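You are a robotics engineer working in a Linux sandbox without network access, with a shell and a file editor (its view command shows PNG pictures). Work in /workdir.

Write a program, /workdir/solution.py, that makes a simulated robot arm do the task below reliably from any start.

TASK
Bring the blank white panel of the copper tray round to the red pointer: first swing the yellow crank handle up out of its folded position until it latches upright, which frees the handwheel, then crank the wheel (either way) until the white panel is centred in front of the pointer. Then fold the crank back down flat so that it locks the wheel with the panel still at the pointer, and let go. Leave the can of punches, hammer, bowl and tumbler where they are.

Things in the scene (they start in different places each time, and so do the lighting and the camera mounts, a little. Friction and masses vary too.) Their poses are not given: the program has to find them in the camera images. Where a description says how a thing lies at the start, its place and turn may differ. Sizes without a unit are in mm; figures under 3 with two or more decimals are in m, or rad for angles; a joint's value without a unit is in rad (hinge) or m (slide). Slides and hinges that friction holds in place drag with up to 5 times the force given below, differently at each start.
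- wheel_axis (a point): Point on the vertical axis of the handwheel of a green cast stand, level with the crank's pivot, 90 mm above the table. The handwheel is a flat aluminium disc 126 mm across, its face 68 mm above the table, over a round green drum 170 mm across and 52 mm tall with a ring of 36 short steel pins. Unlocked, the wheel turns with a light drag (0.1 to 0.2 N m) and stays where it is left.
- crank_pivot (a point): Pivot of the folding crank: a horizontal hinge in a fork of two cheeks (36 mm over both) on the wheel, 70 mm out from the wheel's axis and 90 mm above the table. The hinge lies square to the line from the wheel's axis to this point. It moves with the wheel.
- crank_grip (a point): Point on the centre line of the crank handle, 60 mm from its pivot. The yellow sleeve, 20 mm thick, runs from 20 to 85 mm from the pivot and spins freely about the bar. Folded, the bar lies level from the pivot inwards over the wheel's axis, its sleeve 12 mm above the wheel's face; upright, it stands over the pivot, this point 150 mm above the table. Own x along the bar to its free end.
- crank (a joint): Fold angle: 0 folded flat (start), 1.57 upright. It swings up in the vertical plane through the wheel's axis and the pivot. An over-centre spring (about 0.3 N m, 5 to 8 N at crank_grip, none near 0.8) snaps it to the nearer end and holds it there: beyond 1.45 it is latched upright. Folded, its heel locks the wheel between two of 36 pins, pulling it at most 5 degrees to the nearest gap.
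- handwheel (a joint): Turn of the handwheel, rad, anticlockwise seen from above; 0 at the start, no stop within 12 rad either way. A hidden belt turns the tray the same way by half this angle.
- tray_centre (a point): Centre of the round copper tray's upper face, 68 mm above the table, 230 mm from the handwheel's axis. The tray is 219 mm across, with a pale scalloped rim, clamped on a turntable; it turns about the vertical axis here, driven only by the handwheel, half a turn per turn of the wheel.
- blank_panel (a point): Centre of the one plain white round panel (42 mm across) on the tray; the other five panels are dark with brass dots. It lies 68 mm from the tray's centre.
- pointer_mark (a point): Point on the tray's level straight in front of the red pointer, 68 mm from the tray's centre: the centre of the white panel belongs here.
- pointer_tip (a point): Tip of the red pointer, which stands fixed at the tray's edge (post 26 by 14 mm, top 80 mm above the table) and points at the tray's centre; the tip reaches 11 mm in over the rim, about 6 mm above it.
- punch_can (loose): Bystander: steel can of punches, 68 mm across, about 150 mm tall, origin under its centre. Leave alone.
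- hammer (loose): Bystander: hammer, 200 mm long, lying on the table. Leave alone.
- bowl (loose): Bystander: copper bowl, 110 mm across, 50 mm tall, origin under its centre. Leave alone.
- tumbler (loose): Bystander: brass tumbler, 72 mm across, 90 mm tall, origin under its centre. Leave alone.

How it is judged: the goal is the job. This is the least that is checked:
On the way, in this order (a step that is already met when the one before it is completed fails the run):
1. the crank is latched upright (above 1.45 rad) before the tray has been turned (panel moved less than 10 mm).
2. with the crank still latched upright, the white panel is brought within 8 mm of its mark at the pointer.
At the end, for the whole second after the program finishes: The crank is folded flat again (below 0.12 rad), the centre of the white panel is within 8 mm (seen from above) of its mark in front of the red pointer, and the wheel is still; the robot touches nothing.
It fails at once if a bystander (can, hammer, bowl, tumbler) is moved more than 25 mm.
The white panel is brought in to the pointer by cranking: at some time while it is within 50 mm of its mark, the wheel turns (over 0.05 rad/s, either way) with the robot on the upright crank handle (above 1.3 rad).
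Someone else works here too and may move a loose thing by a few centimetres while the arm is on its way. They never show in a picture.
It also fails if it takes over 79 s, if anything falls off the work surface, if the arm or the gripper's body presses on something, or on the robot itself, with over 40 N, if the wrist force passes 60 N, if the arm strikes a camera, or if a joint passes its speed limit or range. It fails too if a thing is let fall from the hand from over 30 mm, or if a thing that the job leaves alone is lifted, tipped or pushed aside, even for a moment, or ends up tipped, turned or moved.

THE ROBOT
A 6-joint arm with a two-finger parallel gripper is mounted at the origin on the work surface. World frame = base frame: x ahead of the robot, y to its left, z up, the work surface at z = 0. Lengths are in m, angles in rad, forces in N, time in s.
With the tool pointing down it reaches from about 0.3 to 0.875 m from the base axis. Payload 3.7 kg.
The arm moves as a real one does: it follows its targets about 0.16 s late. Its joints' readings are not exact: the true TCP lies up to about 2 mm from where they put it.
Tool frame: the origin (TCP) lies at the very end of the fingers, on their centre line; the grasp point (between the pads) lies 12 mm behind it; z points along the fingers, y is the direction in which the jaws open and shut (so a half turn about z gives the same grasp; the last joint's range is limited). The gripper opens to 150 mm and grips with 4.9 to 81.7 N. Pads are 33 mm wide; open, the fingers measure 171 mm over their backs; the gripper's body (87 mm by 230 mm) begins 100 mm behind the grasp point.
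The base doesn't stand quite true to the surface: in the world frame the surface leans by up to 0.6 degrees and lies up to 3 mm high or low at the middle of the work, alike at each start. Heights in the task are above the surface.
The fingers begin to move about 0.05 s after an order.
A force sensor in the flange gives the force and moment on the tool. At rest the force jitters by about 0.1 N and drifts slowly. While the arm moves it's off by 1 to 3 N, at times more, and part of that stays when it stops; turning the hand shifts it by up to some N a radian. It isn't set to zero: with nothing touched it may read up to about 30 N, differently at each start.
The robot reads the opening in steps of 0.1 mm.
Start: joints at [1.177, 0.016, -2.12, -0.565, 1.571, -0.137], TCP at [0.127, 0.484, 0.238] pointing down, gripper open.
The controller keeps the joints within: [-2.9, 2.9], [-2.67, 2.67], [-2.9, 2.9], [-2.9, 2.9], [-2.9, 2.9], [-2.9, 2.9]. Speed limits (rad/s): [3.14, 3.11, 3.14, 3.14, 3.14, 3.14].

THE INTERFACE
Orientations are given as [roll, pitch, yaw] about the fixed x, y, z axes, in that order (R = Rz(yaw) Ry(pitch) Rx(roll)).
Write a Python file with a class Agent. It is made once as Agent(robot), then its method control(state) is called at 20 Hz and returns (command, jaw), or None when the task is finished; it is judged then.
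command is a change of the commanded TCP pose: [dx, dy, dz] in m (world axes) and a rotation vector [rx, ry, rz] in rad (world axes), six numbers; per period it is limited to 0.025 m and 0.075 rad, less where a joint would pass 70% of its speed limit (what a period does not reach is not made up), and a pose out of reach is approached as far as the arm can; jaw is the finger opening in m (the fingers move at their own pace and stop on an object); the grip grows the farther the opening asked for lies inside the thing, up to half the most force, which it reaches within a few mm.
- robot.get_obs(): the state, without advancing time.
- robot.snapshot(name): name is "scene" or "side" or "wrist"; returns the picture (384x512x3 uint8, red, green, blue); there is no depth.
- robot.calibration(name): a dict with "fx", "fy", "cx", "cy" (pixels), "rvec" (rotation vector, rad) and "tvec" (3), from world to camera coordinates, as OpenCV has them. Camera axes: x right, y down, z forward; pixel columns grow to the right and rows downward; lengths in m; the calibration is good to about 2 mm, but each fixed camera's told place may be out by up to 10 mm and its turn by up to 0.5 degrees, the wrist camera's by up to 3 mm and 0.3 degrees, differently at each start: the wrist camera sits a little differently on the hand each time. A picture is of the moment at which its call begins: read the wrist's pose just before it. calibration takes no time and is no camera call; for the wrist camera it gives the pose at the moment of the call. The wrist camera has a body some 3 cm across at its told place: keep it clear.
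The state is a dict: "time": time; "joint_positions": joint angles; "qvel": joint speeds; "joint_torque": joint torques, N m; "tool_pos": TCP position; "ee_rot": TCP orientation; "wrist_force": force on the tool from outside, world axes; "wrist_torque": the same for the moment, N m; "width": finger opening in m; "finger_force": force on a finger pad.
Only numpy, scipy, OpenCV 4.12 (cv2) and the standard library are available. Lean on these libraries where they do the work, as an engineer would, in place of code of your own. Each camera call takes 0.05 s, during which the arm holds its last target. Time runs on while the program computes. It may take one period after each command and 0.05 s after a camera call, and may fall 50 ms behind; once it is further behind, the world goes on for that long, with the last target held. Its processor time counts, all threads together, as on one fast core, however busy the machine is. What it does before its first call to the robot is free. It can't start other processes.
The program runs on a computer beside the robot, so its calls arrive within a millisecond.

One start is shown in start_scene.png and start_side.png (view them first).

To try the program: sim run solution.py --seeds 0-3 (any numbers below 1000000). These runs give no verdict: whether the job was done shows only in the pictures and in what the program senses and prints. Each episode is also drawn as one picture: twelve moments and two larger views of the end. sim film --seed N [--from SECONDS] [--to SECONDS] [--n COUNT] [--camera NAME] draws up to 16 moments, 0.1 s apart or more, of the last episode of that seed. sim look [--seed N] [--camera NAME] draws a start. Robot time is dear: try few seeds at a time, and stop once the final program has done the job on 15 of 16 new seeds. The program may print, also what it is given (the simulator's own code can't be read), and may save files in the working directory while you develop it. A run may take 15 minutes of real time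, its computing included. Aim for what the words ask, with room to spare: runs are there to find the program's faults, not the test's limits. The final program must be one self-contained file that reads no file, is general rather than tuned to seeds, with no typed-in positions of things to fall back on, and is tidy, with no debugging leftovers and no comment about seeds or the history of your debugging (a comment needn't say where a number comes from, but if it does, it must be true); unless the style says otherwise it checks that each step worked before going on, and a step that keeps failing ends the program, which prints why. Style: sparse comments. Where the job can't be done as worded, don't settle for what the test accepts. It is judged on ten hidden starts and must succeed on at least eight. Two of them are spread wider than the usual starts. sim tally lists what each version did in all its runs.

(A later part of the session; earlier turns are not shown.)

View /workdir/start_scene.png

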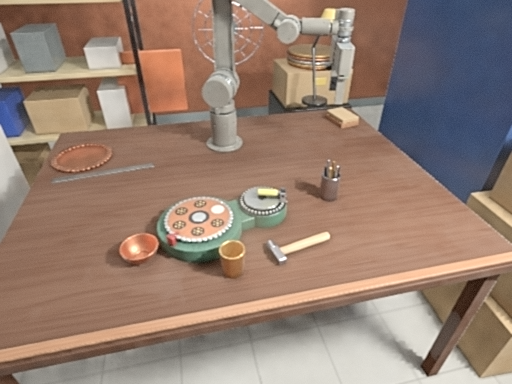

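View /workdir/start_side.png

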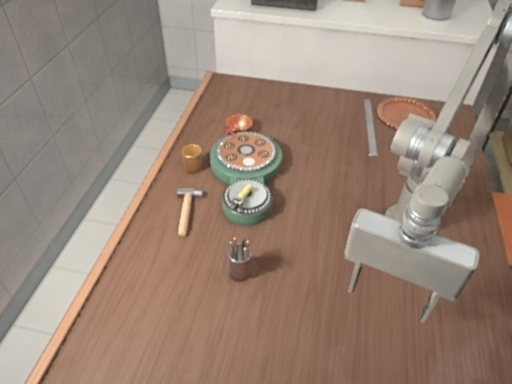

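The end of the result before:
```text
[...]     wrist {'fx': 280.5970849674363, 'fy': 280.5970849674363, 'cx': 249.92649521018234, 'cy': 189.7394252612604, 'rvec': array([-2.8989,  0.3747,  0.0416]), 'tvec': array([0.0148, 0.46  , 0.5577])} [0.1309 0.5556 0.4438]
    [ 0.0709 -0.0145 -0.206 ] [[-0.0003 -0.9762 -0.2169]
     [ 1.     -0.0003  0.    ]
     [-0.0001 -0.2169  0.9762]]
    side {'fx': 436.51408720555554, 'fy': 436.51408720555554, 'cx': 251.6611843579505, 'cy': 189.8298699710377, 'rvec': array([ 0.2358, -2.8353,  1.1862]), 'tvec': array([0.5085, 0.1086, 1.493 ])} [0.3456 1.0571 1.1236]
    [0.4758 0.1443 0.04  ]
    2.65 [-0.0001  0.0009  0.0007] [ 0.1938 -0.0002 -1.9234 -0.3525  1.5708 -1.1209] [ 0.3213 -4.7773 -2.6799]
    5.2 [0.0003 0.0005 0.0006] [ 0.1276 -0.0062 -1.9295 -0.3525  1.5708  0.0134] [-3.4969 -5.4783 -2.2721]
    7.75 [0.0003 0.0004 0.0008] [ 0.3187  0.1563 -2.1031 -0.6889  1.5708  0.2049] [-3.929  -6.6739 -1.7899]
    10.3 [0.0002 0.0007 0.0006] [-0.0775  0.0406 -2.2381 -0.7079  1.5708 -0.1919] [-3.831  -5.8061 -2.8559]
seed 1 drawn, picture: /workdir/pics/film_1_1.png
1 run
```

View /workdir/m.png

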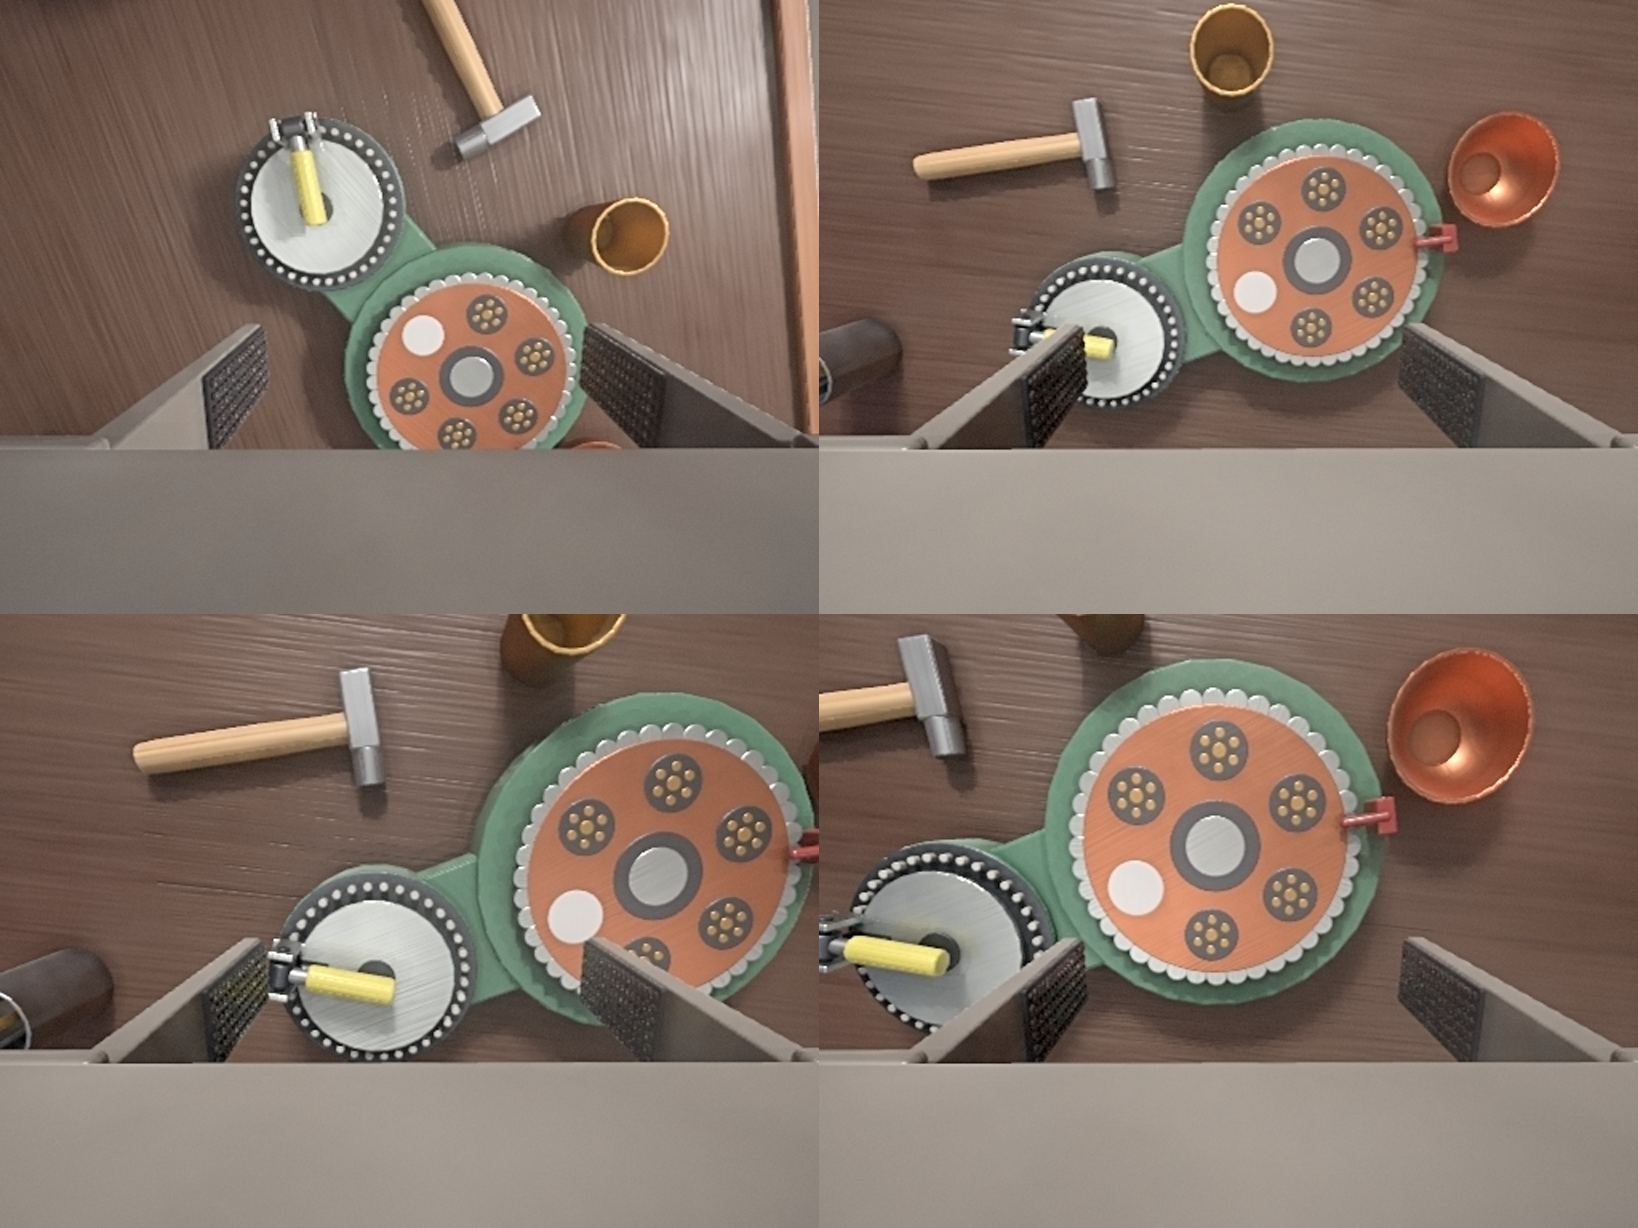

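```bash
cd /workdir; cat > dev/o.py <<'E'
import pickle,cv2,numpy as np
from scipy.spatial.transform import Rotation as Rot
np.set_printoptions(precision=4,suppress=True)
L=pickle.load(open('dev/probe.pkl','rb'))
out=[]
for n,o,c,im in L:
    R=Rot.from_rotvec(c['rvec']).as_matrix(); t=c['tvec']; C=-R.T@t
    if n=='wrist':
        E=Rot.from_euler('xyz',o['ee_rot']); print(E.inv().apply(C-o['tool_pos']),(E.inv()*Rot.from_matrix(R.T)).as_rotvec())
    K=np.array([[c['fx'],0,c['cx']],[0,c['fy'],c['cy']],[0,0,1]])
    s=.0007
    H=K@np.c_[R[:,0]*s,R[:,1]*s,R@[.25,-.1,.068]+t]
    out.append(cv2.warpPerspective(im[...,::-1],H,(600,700),flags=cv2.WARP_INVERSE_MAP|cv2.INTER_CUBIC))
out.pop(1)
cv2.imwrite('m.png',np.vstack([np.hstack(out[:3]),np.hstack(out[3:])]))
im=L[6][3]
for nm,(u,v) in dict(post=(355,127),tip=(338,130),cu=(215,90),bowl=(420,60),green=(240,37),panel=(198,171),yel=(50,214),al=(70,185),rim=(240,50)).items(): print(nm,im[v,u],cv2.cvtColor(im,cv2.COLOR_RGB2HSV)[v,u])
E
python3 dev/o.py
```

View /workdir/m.png

```text
[ 0.0709 -0.0145 -0.206 ] [-0.1717 -0.1717  1.5643]
[ 0.0709 -0.0145 -0.206 ] [-0.1717 -0.1717  1.5643]
[ 0.0709 -0.0145 -0.206 ] [-0.1717 -0.1717  1.5643]
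[ 0.0709 -0.0145 -0.206 ] [-0.1717 -0.1717  1.5643]
[ 0.0709 -0.0145 -0.2059] [-0.1718 -0.1717  1.5643]
post [150  74  71] [  1 134 150]
tip [128  75  69] [  3 118 128]
cu [204 136 104] [ 10 125 204]
bowl [139  60  37] [  7 187 139]
green [121 148 127] [ 67  47 148]
panel [229 223 220] [ 10  10 229]
yel [241 226 130] [ 26 117 241]
al [159 161 157] [ 45   6 161]
rim [167 172 164] [ 49  12 172]
```

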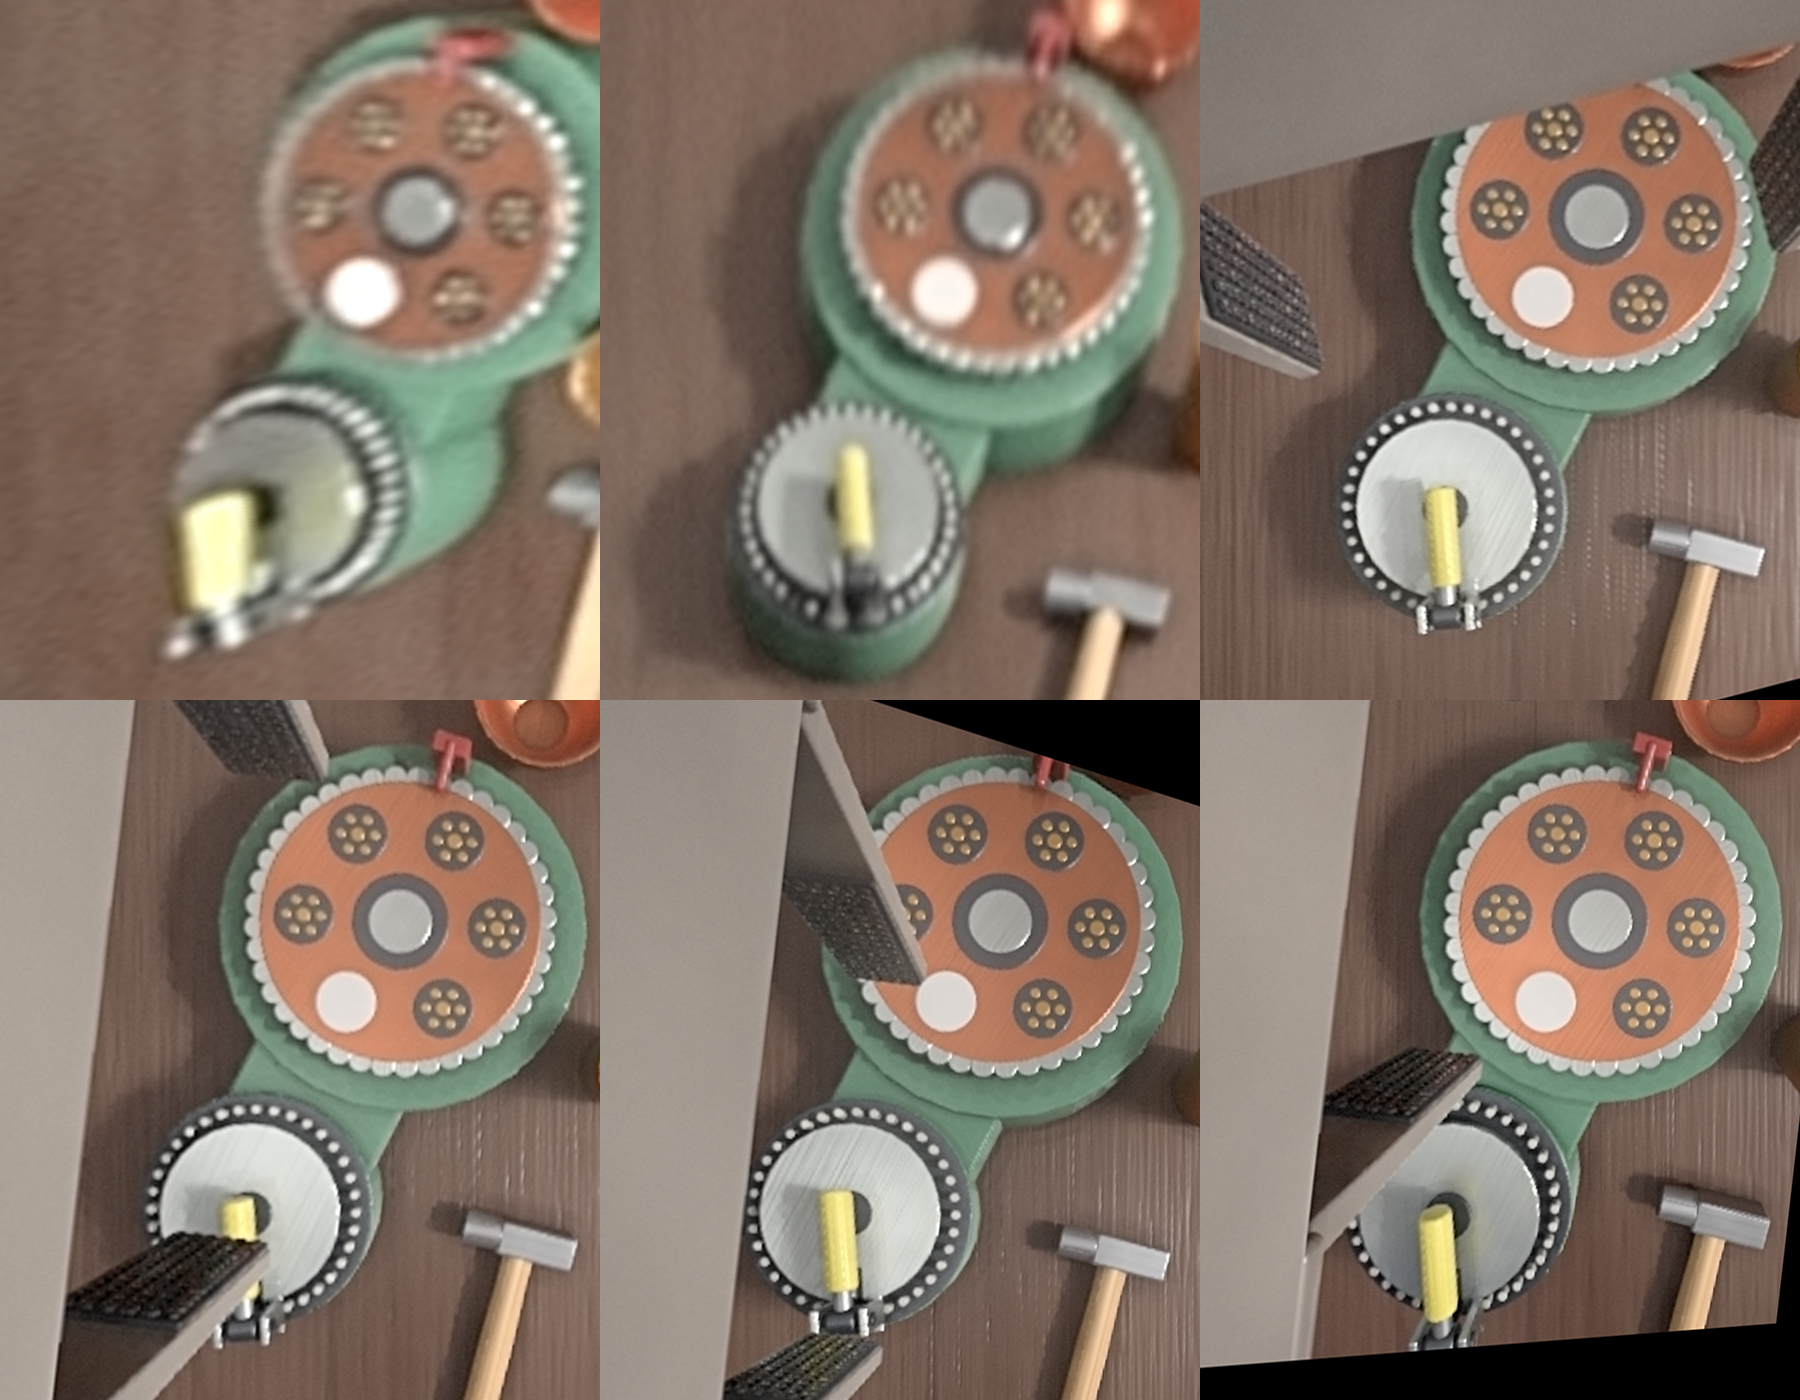

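```bash
cd /workdir; mkdir -p dev/d; cat > dev/grab.py <<'E'
import pickle,os
class Agent:
    def __init__(s,r):
        L=[(n,r.calibration(n),r.snapshot(n)) for n in('scene','side')]
        k=abs(hash(float(L[0][1]['fx'])))%10**8
        pickle.dump(L,open(f'/workdir/dev/d/g{k}.pkl','wb'))
    def control(s,st): return None
E
sim run dev/grab.py --seeds 0-23 | tail -3; ls dev/d | wc -l
cat > solution.py <<'E'
"""Raise the crank, wind the white panel round to the red pointer, fold the crank again."""
import cv2
import numpy as np
from scipy.optimize import least_squares, minimize
from scipy.spatial.transform import Rotation

cv2.setNumThreads(1)

FACE_Z = 0.068
PIVOT_Z = 0.090
PIVOT_R = 0.070
DISC_R = 0.063
SPAN = 0.230
PANEL_ORBIT = 0.068
PANEL_R = 0.021
COPPER_R = 0.098
SLEEVE = (0.020, 0.085)
SLEEVE_R = 0.010


class Failure(Exception):
    pass


def wrap(angle, period=2 * np.pi):
    return (angle + period / 2) % period - period / 2


def unit(angle):
    return np.stack([np.cos(angle), np.sin(angle)], axis=-1)


def bearing(v):
    return np.arctan2(v[..., 1], v[..., 0])


class View:
    """A picture resampled onto the horizontal plane at height z, around the point `middle`."""

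    def __init__(self, image, calib, z, middle, half, step):
        rot = cv2.Rodrigues(np.asarray(calib["rvec"], float))[0]
        shift = np.asarray(calib["tvec"], float)
        lens = np.array([[calib["fx"], 0, calib["cx"]], [0, calib["fy"], calib["cy"]], [0, 0, 1]])
        self.eye = -rot.T @ shift
        self.z, self.step, self.corner = z, step, np.asarray(middle) - half
        size = int(2 * half / step)
        homography = lens @ np.c_[rot[:, :2] * step, rot @ np.r_[self.corner, z] + shift]
        rgb = cv2.warpPerspective(image, homography, (size, size),
                                  flags=cv2.WARP_INVERSE_MAP | cv2.INTER_LINEAR).astype(np.float32)
        red, green, blue = cv2.split(rgb)
        self.grey = (red + green + blue) / 765
        total = red + green + blue + 30
        self.warm = (red - green) / total
        self.green = np.clip((green - np.maximum(red, blue)) / total / 0.03, 0, 1)
        self.red = (red - green - np.abs(green - blue)) / total
        self.yellow = (green - blue - 2 * np.abs(red - green)) / total
        self.white = np.minimum(green, blue) / 255

    def sample(self, layer, points):
        px = ((np.atleast_2d(points) - self.corner) / self.step).astype(np.float32)
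        values = cv2.remap(layer, px.reshape(-1, px.shape[-2], 2), None, cv2.INTER_LINEAR)
        return values.reshape(np.shape(points)[:-1])

    def ring_mean(self, layer, inner, outer):
        n = int(outer / self.step)
        radius = np.hypot(*np.mgrid[-n:n + 1, -n:n + 1]) * self.step
        kernel = ((radius >= inner) & (radius <= outer)).astype(np.float32)
        return cv2.filter2D(layer, -1, kernel / kernel.sum(), borderType=cv2.BORDER_CONSTANT)

    def peak(self, score):
        _, value, _, px = cv2.minMaxLoc(score)
        return self.corner + np.array(px) * self.step, value
E
cat > dev/c.py <<'E'
import sys,glob,pickle; sys.path.insert(0,'.')
from solution import *
out=[]
for f in sorted(glob.glob('dev/d/g*'))[:24]:
    L=pickle.load(open(f,'rb'))
    V=[View(im,c,FACE_Z,(.55,0),.65,.005) for n,c,im in L]
    g=sum(v.green for v in V)/2; v=V[0]
    T,s=v.peak(v.ring_mean(g,.112,.145)-2*v.ring_mean(g,0,.095))
    V=[View(im,c,PIVOT_Z,T,.35,.003) for n,c,im in L]
    y=[v.ring_mean(np.clip(v.yellow/.05,0,1),0,.03) for v in V];v=V[0]
    a=np.radians(np.arange(360))
    ring=T+unit(a)[:,None]*np.linspace(.19,.27,9)[:,None]
    sc=v.sample(y[0]+y[1],ring); i=np.unravel_index(sc.argmax(),sc.shape)
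    far=np.abs(wrap(a-a[i[0]]))>.4
    print(T.round(3),round(s,2),i,sc.max().round(2),sc[far].max().round(2),ring[i].round(3),[v.sample(k,ring[i]).round(2) for k in y])
    for v in V: out.append(np.uint8(np.clip(np.dstack([v.grey*.6,v.grey*.6+v.green*.3,v.grey*.6+np.clip(v.yellow/.05,0,1)]),0,1)*255))
cv2.imwrite('m.png',np.vstack([np.hstack(out[i*8:i*8+8]) for i in range(6)]))
E
python3 dev/c.py
```

View /workdir/m.png

```text
seed 23: ran (1.4 s)
  peaks (forces smoothed over 0.04 s; joint_speed as a share of its limit): {'wrist_N': 0.04, 'joint_speed': 0.0}
24 run
1
[ 0.545 -0.045] 0.52 (np.int64(94), np.int64(5)) 1.26 0.44 [0.528 0.194] [np.float32(0.78), np.float32(0.48)]
Traceback (most recent call last):
  File "/workdir/dev/c.py", line 17, in <module>
    cv2.imwrite('m.png',np.vstack([np.hstack(out[i*8:i*8+8]) for i in range(6)]))
                                   ~~~~~~~~~^^^^^^^^^^^^^^^^
ValueError: need at least one array to concatenate
```

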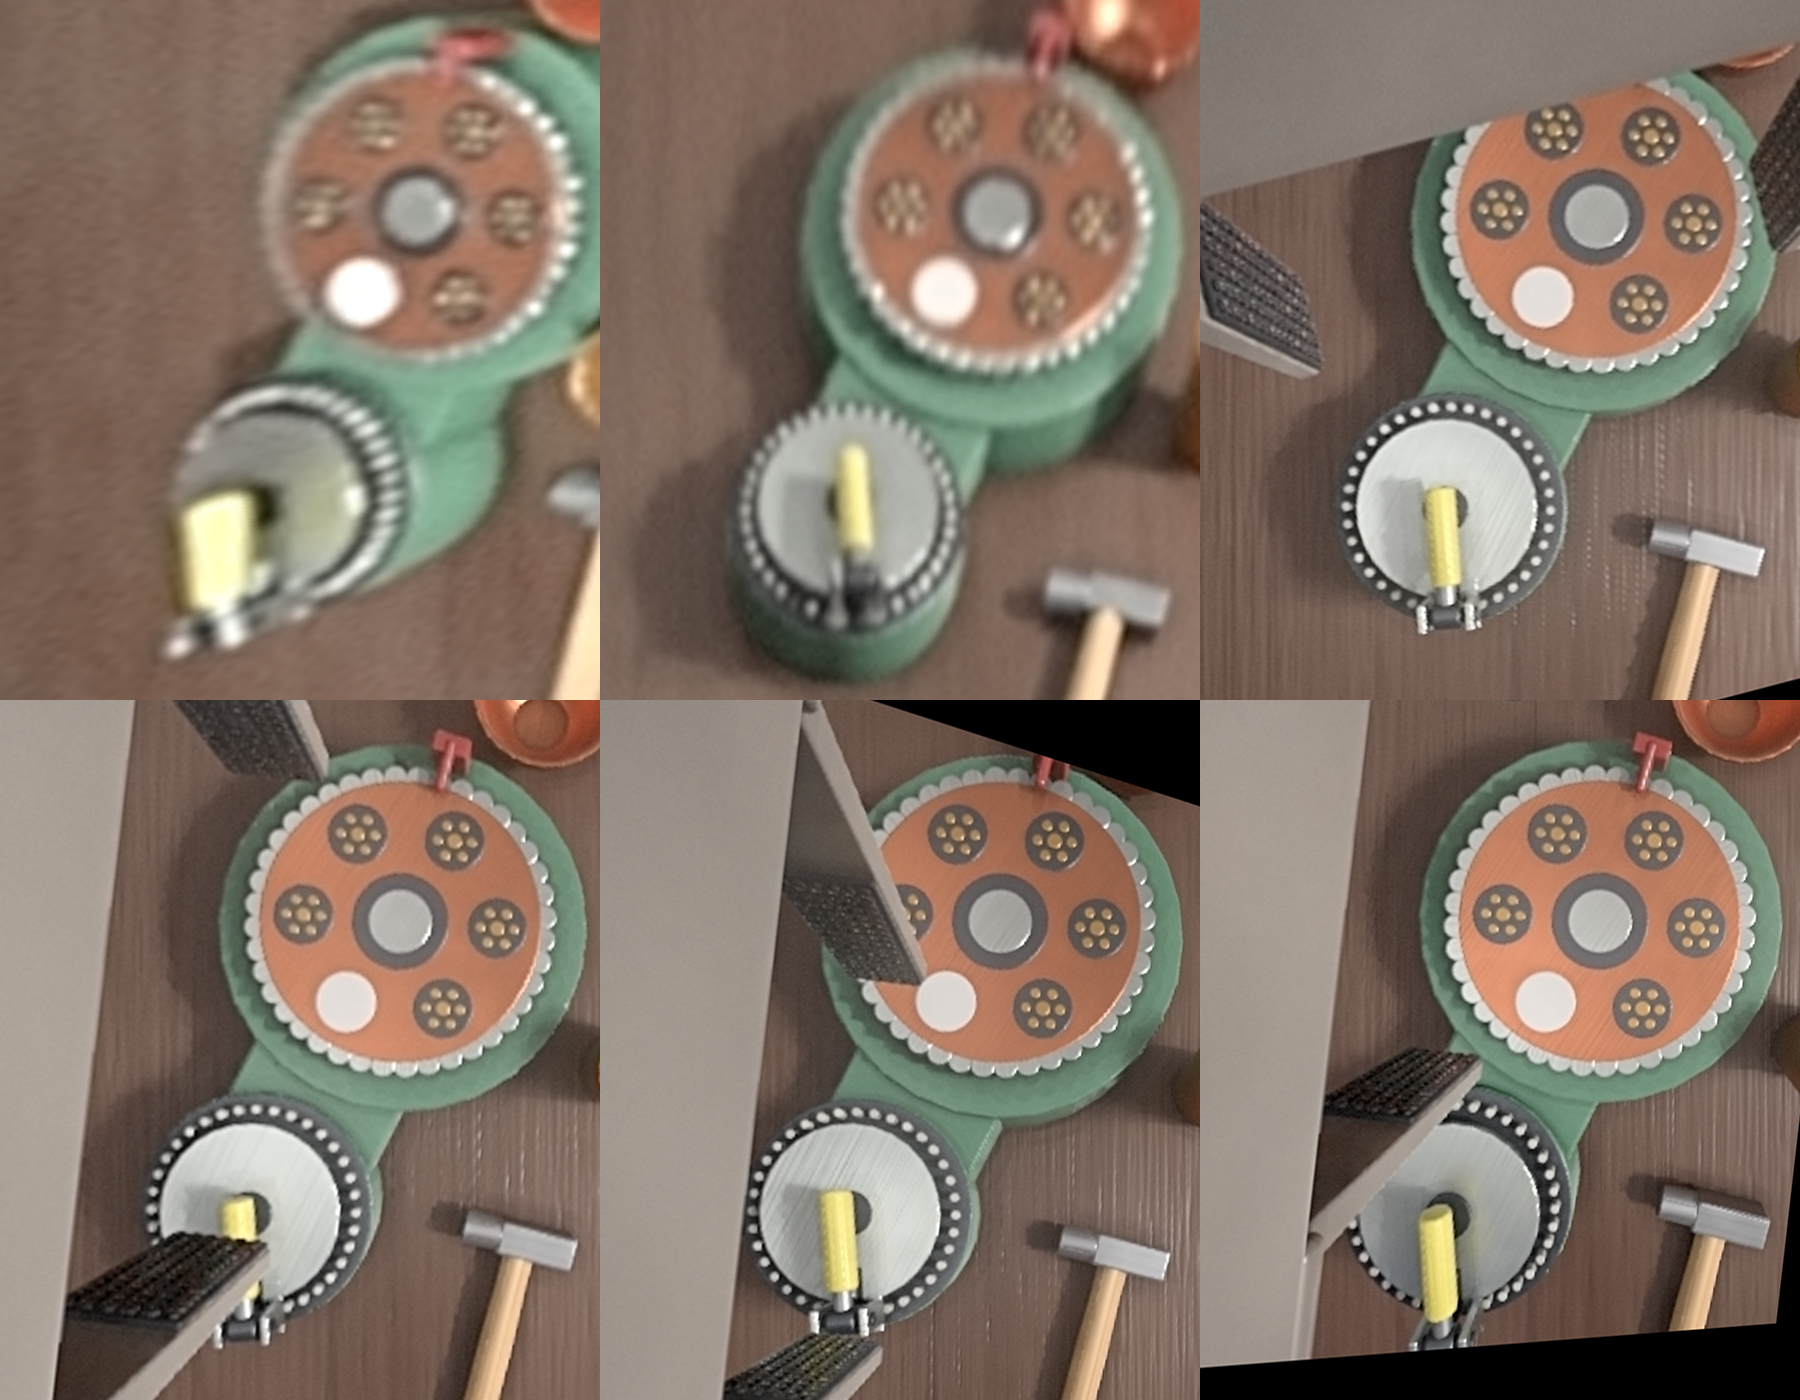

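```bash
cd /workdir; sed -i "s/L\[0\]\[1\]\['fx'\]/L[0][1]['tvec'][0]/" dev/grab.py; sim run dev/grab.py --seeds 0-10 | tail -1; sed -i 's/range(6)/range(3)/' dev/c.py; python3 dev/c.py
```

View /workdir/m.png

```text
11 run
[ 0.44  -0.065] 0.41 (np.int64(60), np.int64(5)) 1.79 0.64 [0.56  0.143] [np.float32(0.91), np.float32(0.89)]
[ 0.575 -0.08 ] 0.42 (np.int64(98), np.int64(5)) 1.39 0.38 [0.542 0.158] [np.float32(0.72), np.float32(0.67)]
[ 0.51 -0.1 ] 0.45 (np.int64(80), np.int64(5)) 1.69 0.27 [0.552 0.136] [np.float32(0.91), np.float32(0.78)]
[0.535 0.055] 0.51 (np.int64(115), np.int64(5)) 1.62 0.5 [0.434 0.273] [np.float32(0.92), np.float32(0.7)]
[ 0.57  -0.095] 0.54 (np.int64(92), np.int64(5)) 1.46 0.2 [0.562 0.145] [np.float32(0.83), np.float32(0.62)]
[ 0.535 -0.085] 0.5 (np.int64(82), np.int64(5)) 0.85 0.22 [0.568 0.153] [np.float32(0.47), np.float32(0.38)]
[ 0.455 -0.195] 0.38 (np.int64(70), np.int64(4)) 0.73 0.18 [0.534 0.021] [np.float32(0.55), np.float32(0.18)]
[ 0.51 -0.05] 0.46 (np.int64(75), np.int64(5)) 1.65 0.27 [0.572 0.182] [np.float32(0.78), np.float32(0.86)]
[ 0.54 -0.01] 0.5 (np.int64(48), np.int64(3)) 0.86 0.72 [0.687 0.153] [np.float32(0.86), np.float32(-0.0)]
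[ 0.545 -0.045] 0.52 (np.int64(94), np.int64(5)) 1.26 0.44 [0.528 0.194] [np.float32(0.78), np.float32(0.48)]
[ 0.46 -0.16] 0.52 (np.int64(77), np.int64(5)) 1.51 0.22 [0.514 0.074] [np.float32(0.86), np.float32(0.65)]
[ 0.49 -0.17] 0.49 (np.int64(97), np.int64(5)) 0.95 0.32 [0.461 0.068] [np.float32(0.42), np.float32(0.53)]
```

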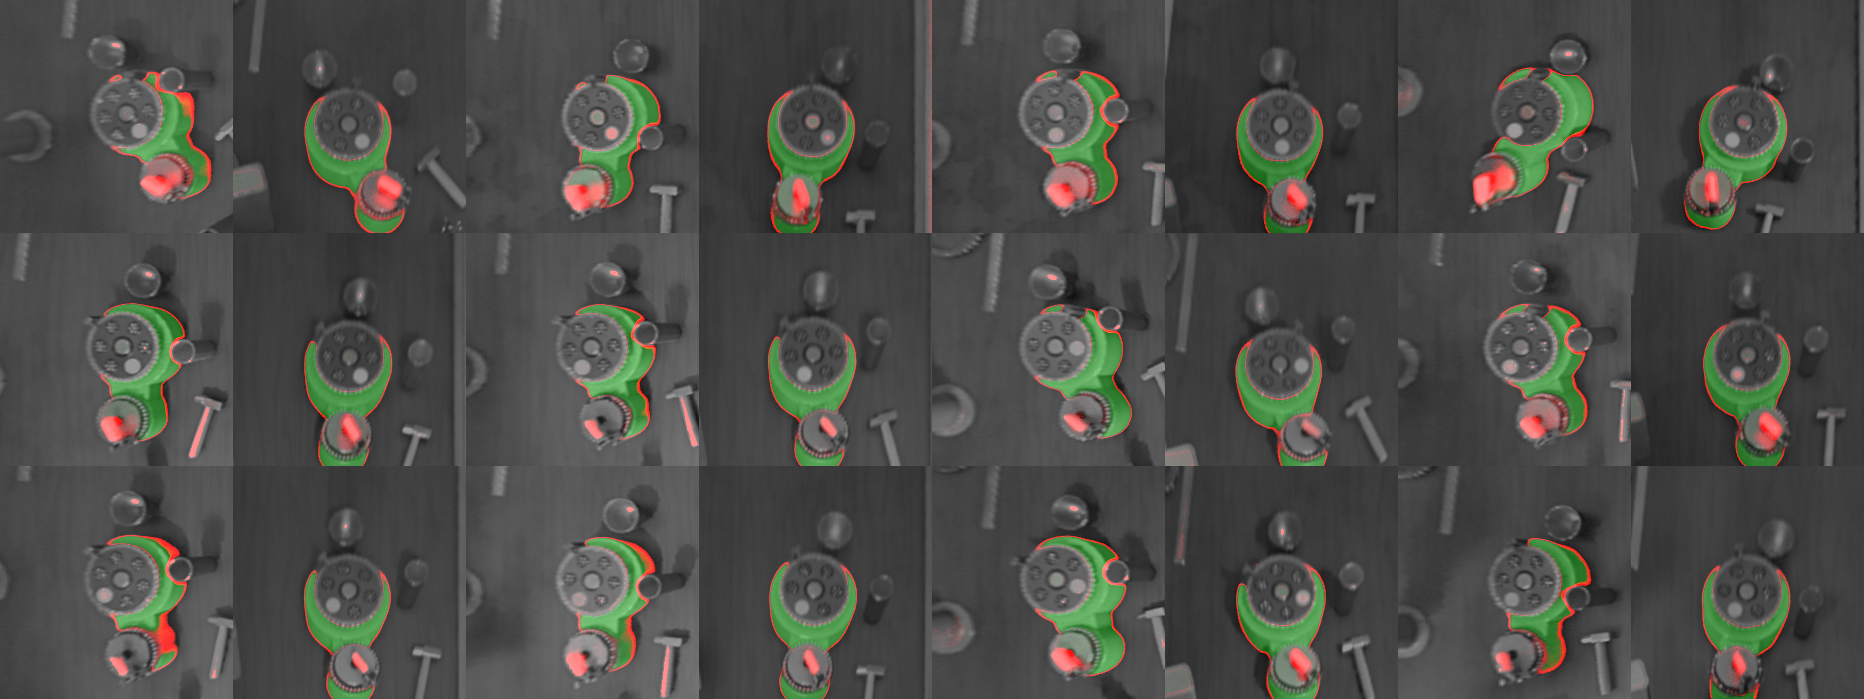

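```bash
cd /workdir; cat > solution.py <<'E'
"""Raise the crank, wind the white panel round to the red pointer, fold the crank again."""
from dataclasses import dataclass

import cv2
import numpy as np
from scipy.optimize import least_squares
from scipy.spatial.transform import Rotation

cv2.setNumThreads(1)

FACE_Z = 0.068
PIVOT_RISE = 0.022  # above the wheel's face
PIVOT_R = 0.070
DISC_R = 0.063
SPAN = 0.230
COPPER_R = 0.098
PANEL_ORBIT = 0.068
PANEL_R = 0.021
SLEEVE_ENDS = (0.020, 0.085)
SLEEVE_R = 0.010
GRIP_ARM = 0.060
PIN_PITCH = np.radians(10)
UPRIGHT = np.pi / 2

DT = 0.05
PAD_SETBACK = 0.012
JAW_WIDE = 0.150
JAW_CLEAR = 0.050
LOOK_Z = 0.230
ROLL_LIMIT = 2.5
SWING_GRIP = 14.0
WIND_GRIP = 30.0
FORCE_LIMIT = 35.0
PANEL_TOLERANCE = 0.0045
LAST_START = 66.0
MAX_TRIES = 3


class Failure(Exception):
    """The job cannot go on."""


class Blocked(Exception):
    """One attempt at a step went wrong."""


def wrap(angle, period=2 * np.pi):
    return (angle + period / 2) % period - period / 2


def unit(angle):
    return np.stack([np.cos(angle), np.sin(angle)], axis=-1)


def bearing(v):
    return np.arctan2(v[..., 1], v[..., 0])


def spin(angle):
    return np.column_stack([unit(angle), unit(angle + np.pi / 2)])


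def ramp(duration, ease=0.5):
    """Progress from 0 to 1, one value a period, easing in and out over a share of the time."""
    u = (np.arange(max(int(duration / DT), 4)) + 0.5)
    u /= len(u)
    speed = np.sin(np.pi / 2 * np.minimum(np.minimum(u, 1 - u) / ease, 1))
    return np.cumsum(speed) / speed.sum()


def bar_point(hub, turn, fold, along):
    """Point on the crank's centre line; hub is the centre of the wheel's face."""
    reach = PIVOT_R - along * np.cos(fold)
    return hub + np.r_[reach * unit(turn), PIVOT_RISE + along * np.sin(fold)]


def camera_pose(calib):
    rot = Rotation.from_rotvec(calib["rvec"]).as_matrix()
    return rot, -rot.T @ calib["tvec"]


class View:
    """A picture resampled onto the horizontal plane at height z, split into colour cues."""

    def __init__(self, shot, z, middle, half, step=0.001):
        calib, image = shot
        rot, self.eye = camera_pose(calib)
        self.z, self.step, self.corner = z, step, np.asarray(middle) - half
        lens = np.array([[calib["fx"], 0, calib["cx"]], [0, calib["fy"], calib["cy"]], [0, 0, 1]])
        homography = lens @ rot @ np.c_[np.eye(3, 2) * step, np.r_[self.corner, z] - self.eye]
        size = int(2 * half / step)
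        rgb = cv2.warpPerspective(image, homography, (size, size),
                                  flags=cv2.WARP_INVERSE_MAP | cv2.INTER_LINEAR)
        red, green, blue = cv2.split(rgb.astype(np.float32) / 255)
        total = red + green + blue + 0.12
        self.pale = np.minimum(green, blue)
        self.grey = (red + green + blue) / 3
        self.warm = (red - green) / total
        self.green = np.clip((green - np.maximum(red, blue)) / total / 0.03, 0, 1)
        self.red = (red - green - np.abs(green - blue)) / total
        self.yellow = green - blue - 1.5 * np.abs(red - green)

    def sample(self, layer, points):
        px = ((points - self.corner) / self.step).astype(np.float32)
        values = cv2.remap(layer, px.reshape(-1, px.shape[-2], 2), None, cv2.INTER_LINEAR)
        return values.reshape(px.shape[:-1])

    def polar(self, layer, centre, angles, radii):
        return self.sample(layer, centre + unit(angles)[:, None] * radii[:, None])

    def ring_mean(self, layer, inner, outer):
        n = int(outer / self.step)
        radius = np.hypot(*np.mgrid[-n:n + 1, -n:n + 1]) * self.step
        kernel = ((radius >= inner) & (radius <= outer)).astype(np.float32)
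        return cv2.filter2D(layer, -1, kernel / kernel.sum(), borderType=cv2.BORDER_CONSTANT)

    def distance(self, point):
        rows, cols = np.indices(self.grey.shape)
        col, row = (point - self.corner) / self.step
        return np.hypot(cols - col, rows - row) * self.step

    def peak(self, score, allowed=None):
        mask = None if allowed is None else allowed.astype(np.uint8)
        _, value, _, px = cv2.minMaxLoc(score, mask)
        return self.corner + np.array(px) * self.step, value

    def flatten(self, points):
        """Where points in space appear on this plane."""
        rays = points - self.eye
        return self.eye[:2] + rays[:, :2] * (self.z - self.eye[2]) / rays[:, 2:]

    def fit_disc(self, layer, centre, radius, name):
        """Centre of a disc that is higher in `layer` than its surroundings."""
        angles = np.radians(np.arange(0, 360, 3))
        for band in (0.006, 0.003):
            radii = radius + np.arange(-band, band, 0.00025)
            profile = cv2.GaussianBlur(self.polar(layer, centre, angles, radii), (9, 1), 2.5)
            edge = radii[np.argmin(np.gradient(profile, axis=1), axis=1)]
            points = centre + unit(angles) * edge[:, None]
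            fit = least_squares(lambda x: np.linalg.norm(points - x[:2], axis=1) - x[2],
                                np.r_[centre, radius], loss="cauchy", f_scale=0.0005, x_scale=0.001)
            centre, radius = fit.x[:2], fit.x[2]
        if np.mean(np.abs(fit.fun) < 0.001) < 0.5:
            raise Blocked(f"the {name} is not clearly seen")
        return centre


def locate_stand(shots):
    """Rough tray centre and wheel axis from the fixed cameras, searching the arm's whole reach."""
    views = [View(shot, FACE_Z, (0, 0), 1.0, 0.008) for shot in shots]
    view, green = views[0], np.mean([v.green for v in views], axis=0)
    score = view.ring_mean(green, 0.112, 0.145) - 2 * view.ring_mean(green, 0, 0.095)
    tray, strength = view.peak(score, view.distance(np.zeros(2)) < 0.95)
    if strength < 0.15:
        raise Blocked("the green stand is not seen")
    angles, radii = np.radians(np.arange(360)), np.linspace(0.20, 0.28, 9)
    votes = []
    for shot in shots:
        view = View(shot, FACE_Z + PIVOT_RISE, tray, 0.33, 0.004)
        yellow = view.ring_mean(np.clip((view.yellow - 0.04) / 0.1, 0, 1), 0, 0.03)
        neck = view.polar(view.green, tray, angles, np.linspace(0.14, 0.30, 17)).mean(axis=1)
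        votes.append((view.polar(yellow, tray, angles, radii).max(axis=1) + 0.02) * (neck + 0.1))
    return tray, tray + SPAN * unit(angles[np.argmax(np.prod(votes, axis=0))])


def find_tray(shot, z, guess):
    view = View(shot, z, guess, 0.20, 0.002)
    score = view.ring_mean(view.warm, 0.04, 0.095) - view.ring_mean(view.warm, 0.102, 0.125)
    rough, _ = view.peak(score, view.distance(guess) < 0.07)
    view = View(shot, z, rough, 0.12)
    return view.fit_disc(view.warm, rough, COPPER_R, "tray")


def find_wheel(shot, z, guess, within, tray=None):
    view = View(shot, z, guess, within + 0.09, 0.002)
    allowed = view.distance(guess) < within
    if tray is not None:
        allowed &= np.abs(view.distance(tray) - SPAN) < 0.012
    score = (view.ring_mean(view.pale, DISC_R - 0.008, DISC_R)
             - view.ring_mean(view.pale, DISC_R, DISC_R + 0.008))
    rough, _ = view.peak(score, allowed)
    view = View(shot, z, rough, 0.08)
    return view.fit_disc(view.grey, rough, DISC_R, "handwheel")


def find_panel(shot, z, tray):
    """Bearing of the white panel from the tray's centre."""
    view = View(shot, z, tray, 0.12)
    score = view.ring_mean(view.pale, 0, PANEL_R) - 0.5 * view.ring_mean(view.pale, PANEL_R, 0.028)
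    rough, _ = view.peak(score, np.abs(view.distance(tray) - PANEL_ORBIT) < 0.004)
    return bearing(view.fit_disc(view.pale, rough, PANEL_R, "white panel") - tray)


def find_pointer(shot, z, tray):
    """Bearing of the pointer's thin tip, where it crosses the pale rim."""
    view = View(shot, z + 0.008, tray, 0.15)
    angles = np.radians(np.arange(0, 360, 0.25))
    whole = view.polar(view.red, tray, angles, np.linspace(0.102, 0.132, 16)).mean(axis=1)
    if whole.max() - np.median(whole) < 0.04:
        raise Blocked("the red pointer is not seen")
    angles = angles[np.argmax(whole)] + np.radians(np.arange(-8, 8, 0.1))
    tip = view.polar(view.warm, tray, angles, np.linspace(0.103, 0.112, 10)).mean(axis=1)
    return np.average(angles, weights=np.maximum(tip - (tip.max() + tip.min()) / 2, 0))


def find_crank(shot, hub):
    """Bearing of the pivot and fold angle, by fitting the sleeve's outline."""
    view = View(shot, hub[2] + PIVOT_RISE, hub[:2], 0.17, 0.0007)
    yellow = cv2.GaussianBlur(view.yellow, (0, 0), 1)
    seed, level = view.peak(view.ring_mean(yellow, 0, 0.006), view.distance(hub[:2]) < 0.15)
    if level < 0.06:
        raise Blocked("the yellow handle is not seen")
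    _, labels = cv2.connectedComponents(cv2.morphologyEx(
        np.uint8(yellow > 0.45 * level), cv2.MORPH_OPEN, np.ones((5, 5), np.uint8)))
    col, row = np.rint((seed - view.corner) / view.step).astype(int)
    blob = view.corner + np.argwhere(labels == labels[row, col])[:, ::-1] * view.step
    compass = unit(np.radians(np.arange(0, 360, 10)))
    extent = (blob @ compass.T).max(axis=0)

    def misfit(x):
        turn, fold, margin = x
        ends = np.array([bar_point(hub, turn, fold, along) for along in SLEEVE_ENDS])
        across = np.array([np.r_[unit(turn + np.pi / 2), 0],
                           np.r_[unit(turn) * np.sin(fold), np.cos(fold)]])
        outline = (ends[:, None] + SLEEVE_R * compass @ across).reshape(-1, 3)
        return (view.flatten(outline) @ compass.T).max(axis=0) + margin - extent

    starts = [(turn, fold, 0) for turn in np.radians(np.arange(0, 360, 10))
              for fold in (0, UPRIGHT / 2, UPRIGHT)]
    start = min(starts, key=lambda x: np.abs(misfit(x)).sum())
    fit = least_squares(misfit, start, loss="soft_l1", f_scale=0.001, x_scale=(1, 1, 0.05))
    if np.median(np.abs(fit.fun)) > 0.003:
        raise Blocked("the yellow handle is not clearly seen")
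    return fit.x[0], fit.x[1]


@dataclass
class Survey:
    tray: np.ndarray
    hub: np.ndarray
    turn: float
    fold: float
    to_go: float  # tray angle from the panel to the pointer

    @property
    def aligned(self):
        return abs(self.to_go) * PANEL_ORBIT < PANEL_TOLERANCE


def survey(shot, tray_guess, wheel_guess):
    tray = find_tray(shot, FACE_Z, tray_guess)
    wheel = find_wheel(shot, FACE_Z, wheel_guess, 0.10, tray)
    # The known distance between the two axes gives the true height of their plane.
    eye = camera_pose(shot[0])[1]
    scale = SPAN / np.linalg.norm(wheel - tray)
    tray, hub = (eye + scale * (np.r_[p, FACE_Z] - eye) for p in (tray, wheel))
    if abs(hub[2] - FACE_Z) > 0.012:
        raise Blocked("the tray and the handwheel do not fit together")
    to_go = wrap(find_pointer(shot, hub[2], tray[:2]) - find_panel(shot, hub[2], tray[:2]))
    return Survey(tray[:2], hub, *find_crank(shot, hub), to_go)


class Agent:
    def __init__(self, robot):
        self.robot = robot
        self.state = robot.get_obs()
        self.jaw = JAW_WIDE
        self.sync()
        self.tare()
        self.script = self.run()

    def control(self, state):
        self.state = state
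        return next(self.script, None)

    def sync(self):
        self.pos = np.array(self.state["tool_pos"])
        self.yaw = self.state["ee_rot"][2]

    def tare(self):
        self.bias = np.array(self.state["wrist_force"])

    def force(self):
        return self.state["wrist_force"] - self.bias

    def shoot(self, name):
        return self.robot.calibration(name), self.robot.snapshot(name)

    def step(self, pos, yaw=None):
        yaw = self.yaw if yaw is None else yaw
        command = np.r_[pos - self.pos, 0, 0, yaw - self.yaw]
        self.pos, self.yaw = pos, yaw
        yield command, self.jaw

    def wait(self, seconds):
        for _ in range(round(seconds / DT)):
            yield from self.step(self.pos)

    def move(self, goal, yaw=None, speed=0.25, guard=None):
        """Interpolates in cylindrical coordinates, which keeps the hand away from the base."""
        yaw = self.yaw if yaw is None else yaw
        start, end = (np.array([np.hypot(*p[:2]), bearing(p), p[2], a])
                      for p, a in ((self.pos, self.yaw), (goal, yaw)))
        duration = 0.3 + max(np.linalg.norm(goal - self.pos) / speed, abs(yaw - self.yaw) / 0.9)
        for u in ramp(duration):
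            radius, azimuth, z, angle = start + u * (end - start)
            yield from self.step(np.r_[radius * unit(azimuth), z], angle)
            if guard and np.linalg.norm(self.force()) > guard:
                raise Blocked("the fingers met something on the way down")

    def roll_for(self, yaw, place):
        """Angle of the last joint with the hand at this yaw over this place."""
        swing = wrap(bearing(place) - bearing(self.pos))
        return self.state["joint_positions"][5] + swing - (yaw - self.yaw)

    def nearest_yaw(self, yaw, place):
        options = self.yaw + wrap(yaw - self.yaw, np.pi) + np.array([0, np.pi, -np.pi])
        return next(a for a in options if abs(self.roll_for(a, place)) < ROLL_LIMIT)

    def shoot_over(self, place, yaw, z=LOOK_Z):
        self.jaw = JAW_WIDE
        yield from self.move(np.r_[place - spin(yaw) @ self.lens_offset, z], yaw)
        yield from self.wait(0.45)
        self.sync()
        return self.shoot("wrist")

    def look(self, tray, wheel):
        """Survey the whole stand from above, from a slightly different place if that fails."""
        middle, along = (tray + wheel) / 2, bearing(wheel - tray)
        yaw = bearing(middle) + wrap(along + np.pi / 2 - bearing(middle), np.pi)
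        for slide, twist, lift in ((0, 0, 0), (0.03, 0.2, 0.02), (-0.03, -0.2, 0.04)):
            shot = yield from self.shoot_over(middle + slide * unit(along), yaw + twist, LOOK_Z + lift)
            try:
                return survey(shot, tray, wheel)
            except Blocked as error:
                reason = error
        raise Failure(reason)

    def locate_hub(self, seen):
        """A second look with the hand turned cancels the error of the camera's mount."""
        first_yaw, wheel = self.yaw, seen.hub[:2]
        side = np.sign(self.nearest_yaw(seen.turn, wheel) - first_yaw) or 1
        yaws = [first_yaw + side * turn for turn in (1.7, 1.2, -1.7, -1.2)]
        for yaw in [a for a in yaws if abs(self.roll_for(a, wheel)) < ROLL_LIMIT]:
            shot = yield from self.shoot_over(wheel, yaw)
            try:
                second = find_wheel(shot, seen.hub[2], wheel, 0.02)
            except Blocked:
                continue
            error = np.linalg.solve(spin(first_yaw) - spin(self.yaw), wheel - second)
            return np.r_[second - spin(self.yaw) @ error, seen.hub[2]]
        raise Failure("the handwheel is not clearly seen from above")

    def handle(self, turn, fold):
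        """TCP position that puts the pads on the handle."""
        return bar_point(self.hub, turn, fold, GRIP_ARM) - (0, 0, PAD_SETBACK)

    def squeeze(self, grip):
        self.jaw += np.clip((self.state["finger_force"] - grip) * 1.5e-5, -0.0006, 0.0006)

    def grasp(self, turn, fold, grip):
        goal = self.handle(turn, fold)
        self.jaw = JAW_CLEAR
        yield from self.move(np.r_[goal[:2], LOOK_Z - 0.02], self.nearest_yaw(turn, goal))
        yield from self.wait(0.2)
        self.tare()
        yield from self.move(goal, speed=0.10, guard=12.0)
        self.jaw = 2 * SLEEVE_R + 0.006
        yield from self.wait(0.4)
        self.tare()
        sideways = np.r_[unit(self.yaw + np.pi / 2), 0]
        for _ in range(24):
            touching = self.state["finger_force"] > 1
            if touching:
                self.squeeze(grip)
            else:
                self.jaw -= 0.0006
            yield from self.step(self.pos + self.give(sideways))
        if abs(self.state["width"] - 2 * SLEEVE_R) > 0.004 or not touching:
            raise Blocked("the fingers did not close on the handle")

    def give(self, direction):
        """A small step along `direction` that eases the force in it."""
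        load = self.force() @ direction
        return direction * np.clip(1.5e-5 * (load - np.clip(load, -2, 2)), -0.0003, 0.0003)

    def follow(self, start, end, duration, grip, ease):
        """Carry the handle from one (turn, fold) to another, yielding across its path."""
        start, end = np.array(start), np.array(end)
        offset = self.pos - self.handle(*start)
        for u in np.r_[ramp(duration, ease), np.ones(6)]:
            turn, fold = start + u * (end - start)
            bar = bar_point(self.hub, turn, fold, 1) - bar_point(self.hub, turn, fold, 0)
            across = turn + (np.pi / 2 if start[0] == end[0] else 0)
            offset += self.give(bar) + self.give(np.r_[unit(across), 0])
            self.squeeze(grip)
            yield from self.step(self.handle(turn, fold) + offset)
            if np.linalg.norm(self.force()) > FORCE_LIMIT:
                raise Blocked("the crank resists too much")
            if self.state["width"] < 2 * SLEEVE_R - 0.005:
                raise Blocked("the handle slipped out of the fingers")

    def release(self):
        for self.jaw in np.linspace(self.jaw, 2 * SLEEVE_R + 0.002, 8):
            yield from self.step(self.pos)
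        self.jaw = JAW_CLEAR
        yield from self.wait(0.4)
        yield from self.move(np.r_[self.pos[:2], LOOK_Z - 0.02])

    def swing(self, turn, start, end):
        yield from self.grasp(turn, start, SWING_GRIP)
        yield from self.follow((turn, start), (turn, end), 3.0, SWING_GRIP, 0.3)

    def wind(self, seen):
        # Stopping at a gap between the pins leaves the lock nothing to pull.
        goal = seen.turn + 2 * seen.to_go
        goal -= wrap(goal - self.locked_turn, PIN_PITCH)
        yield from self.grasp(seen.turn, UPRIGHT, WIND_GRIP)
        duration = 1.0 + abs(goal - seen.turn) / 0.9
        yield from self.follow((seen.turn, UPRIGHT), (goal, UPRIGHT), duration, WIND_GRIP, 0.15)

    def job(self):
        eye = camera_pose(self.robot.calibration("wrist"))[1]
        self.lens_offset = spin(-self.yaw) @ (eye - self.pos)[:2]
        try:
            tray, wheel = locate_stand([self.shoot("scene"), self.shoot("side")])
        except Blocked as error:
            raise Failure(error) from None
        seen = yield from self.look(tray, wheel)
        self.hub = yield from self.locate_hub(seen)
        self.locked_turn = seen.turn
        tries = {}
        while not (seen.aligned and seen.fold < 0.12):
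            if seen.fold > 1.3 and not seen.aligned:
                name, action = "winding", self.wind(seen)
            elif seen.aligned:
                name, action = "folding", self.swing(seen.turn, min(seen.fold, UPRIGHT), 0)
            else:
                name, action = "raising", self.swing(seen.turn, max(seen.fold, 0), UPRIGHT)
            tries[name] = tries.get(name, 0) + 1
            if tries[name] > MAX_TRIES:
                raise Failure(f"{name} the crank keeps failing")
            if self.state["time"] > LAST_START:
                raise Failure(f"no time is left for {name} the crank")
            try:
                yield from action
            except Blocked as error:
                print(f"While {name}: {error}")
            yield from self.release()
            seen = yield from self.look(seen.tray, seen.hub[:2])
        print(f"Done: crank folded, panel {abs(seen.to_go) * PANEL_ORBIT * 1000:.1f} mm from its mark.")

    def run(self):
        try:
            yield from self.job()
        except Failure as error:
            print(f"Stopped: {error}.")
E
cat > dev/tail.py <<'E'


import pickle as _pk
_Base=Agent; _survey=survey
def survey(*a):
    try: s=_survey(*a)
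    except Blocked as e:
        print('  survey failed',e); raise
    print('  survey tray',s.tray.round(4),'hub',s.hub.round(4),'turn %.1f fold %.3f togo %.2f deg'%(np.degrees(s.turn),s.fold,np.degrees(s.to_go))); return s
class Agent(_Base):
    def __init__(s,r):
        s.log=[]; s.shots=[]; s.key=int(abs(r.calibration('scene')['tvec'][0])*1e6); print('key',s.key); super().__init__(r)
    def shoot(s,n):
        x=super().shoot(n); s.shots.append((n,s.state['time'],x)); return x
    def locate_hub(s,seen):
        h=yield from super().locate_hub(seen); print('  hub',h.round(4)); return h
    def follow(s,a,b,*r):
        t=s.state['time']; n=len(s.log)
        try: yield from super().follow(a,b,*r)
        finally:
            F=np.array([l[1] for l in s.log[n:]])
            print('  follow t=%.1f-%.1f'%(t,s.state['time']),np.round(a,2),np.round(b,2),'Fmax %.1f'%np.linalg.norm(F,axis=1).max(),'offset mm',((s.pos-s.handle(*b))*1e3).round(1))
    def control(s,st):
        s.state=st
        s.log.append((st['time'],s.force(),st['finger_force'],st['width'],s.jaw,s.pos.copy(),np.array(st['tool_pos']),np.array(st['joint_positions']),np.array(st['wrist_torque']),s.yaw))
        o=super().control(st)
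        if o is None: _pk.dump((s.log,s.shots),open(f'/workdir/dev/d/r{s.key}.pkl','wb'))
        return o
E
cat > dev/run.sh <<'E'
cd /workdir; cat solution.py dev/tail.py > dev/logged.py; sim run dev/logged.py --seeds $1
E
cat > dev/c.py <<'E'
import sys,glob,pickle,time; sys.path.insert(0,'.')
from solution import *
for f in sorted(glob.glob('dev/d/g*')):
    L=pickle.load(open(f,'rb')); t=time.time()
    T,W=locate_stand([l[1:] for l in L]); print(T,W.round(3),np.degrees(bearing(W-T)).round(),round(time.time()-t,3))
L=pickle.load(open('dev/probe.pkl','rb'))
T,W=locate_stand([L[0][2:],L[2][2:]])
for l in L[3:]:
    t=time.time()
    try: print(survey(l[2:],T,W),time.time()-t)
    except Blocked as e: print(e)
E
python3 dev/c.py
```

```text
[ 0.44  -0.064] [0.562 0.131] 58.0 0.023
[ 0.576 -0.08 ] [0.548 0.148] 97.0 0.015
[ 0.512 -0.096] [0.548 0.131] 81.0 0.015
[0.536 0.056] [0.439 0.264] 115.0 0.016
[ 0.568 -0.096] [0.564 0.134] 91.0 0.017
[ 0.536 -0.088] [0.58  0.138] 79.0 0.014
[ 0.448 -0.192] [0.542 0.018] 66.0 0.015
[ 0.512 -0.048] [0.572 0.174] 75.0 0.015
[ 0.536 -0.008] [0.56  0.221] 84.0 0.016
[ 0.544 -0.048] [0.536 0.182] 92.0 0.015
[ 0.456 -0.16 ] [0.516 0.062] 75.0 0.016
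[ 0.496 -0.168] [0.46  0.059] 99.0 0.016
Survey(tray=array([0.52694077, 0.05126255]), hub=array([0.42204874, 0.25595173, 0.06721778]), turn=np.float64(1.4848447969575895), fold=np.float64(-0.06068113560688262), to_go=np.float64(2.8500295831640514)) 0.07077693939208984
the yellow handle is not clearly seen
Survey(tray=array([0.52951746, 0.05453148]), hub=array([0.42421283, 0.2590087 , 0.06722612]), turn=np.float64(1.492018109804843), fold=np.float64(-0.013868282097874586), to_go=np.float64(2.8741293651453788)) 0.05996417999267578
Survey(tray=array([0.52922124, 0.05448248]), hub=array([0.42434876, 0.25918168, 0.06777677]), turn=np.float64(1.4962159325372153), fold=np.float64(0.037301184772125504), to_go=np.float64(2.844011277109029)) 0.06042766571044922
```

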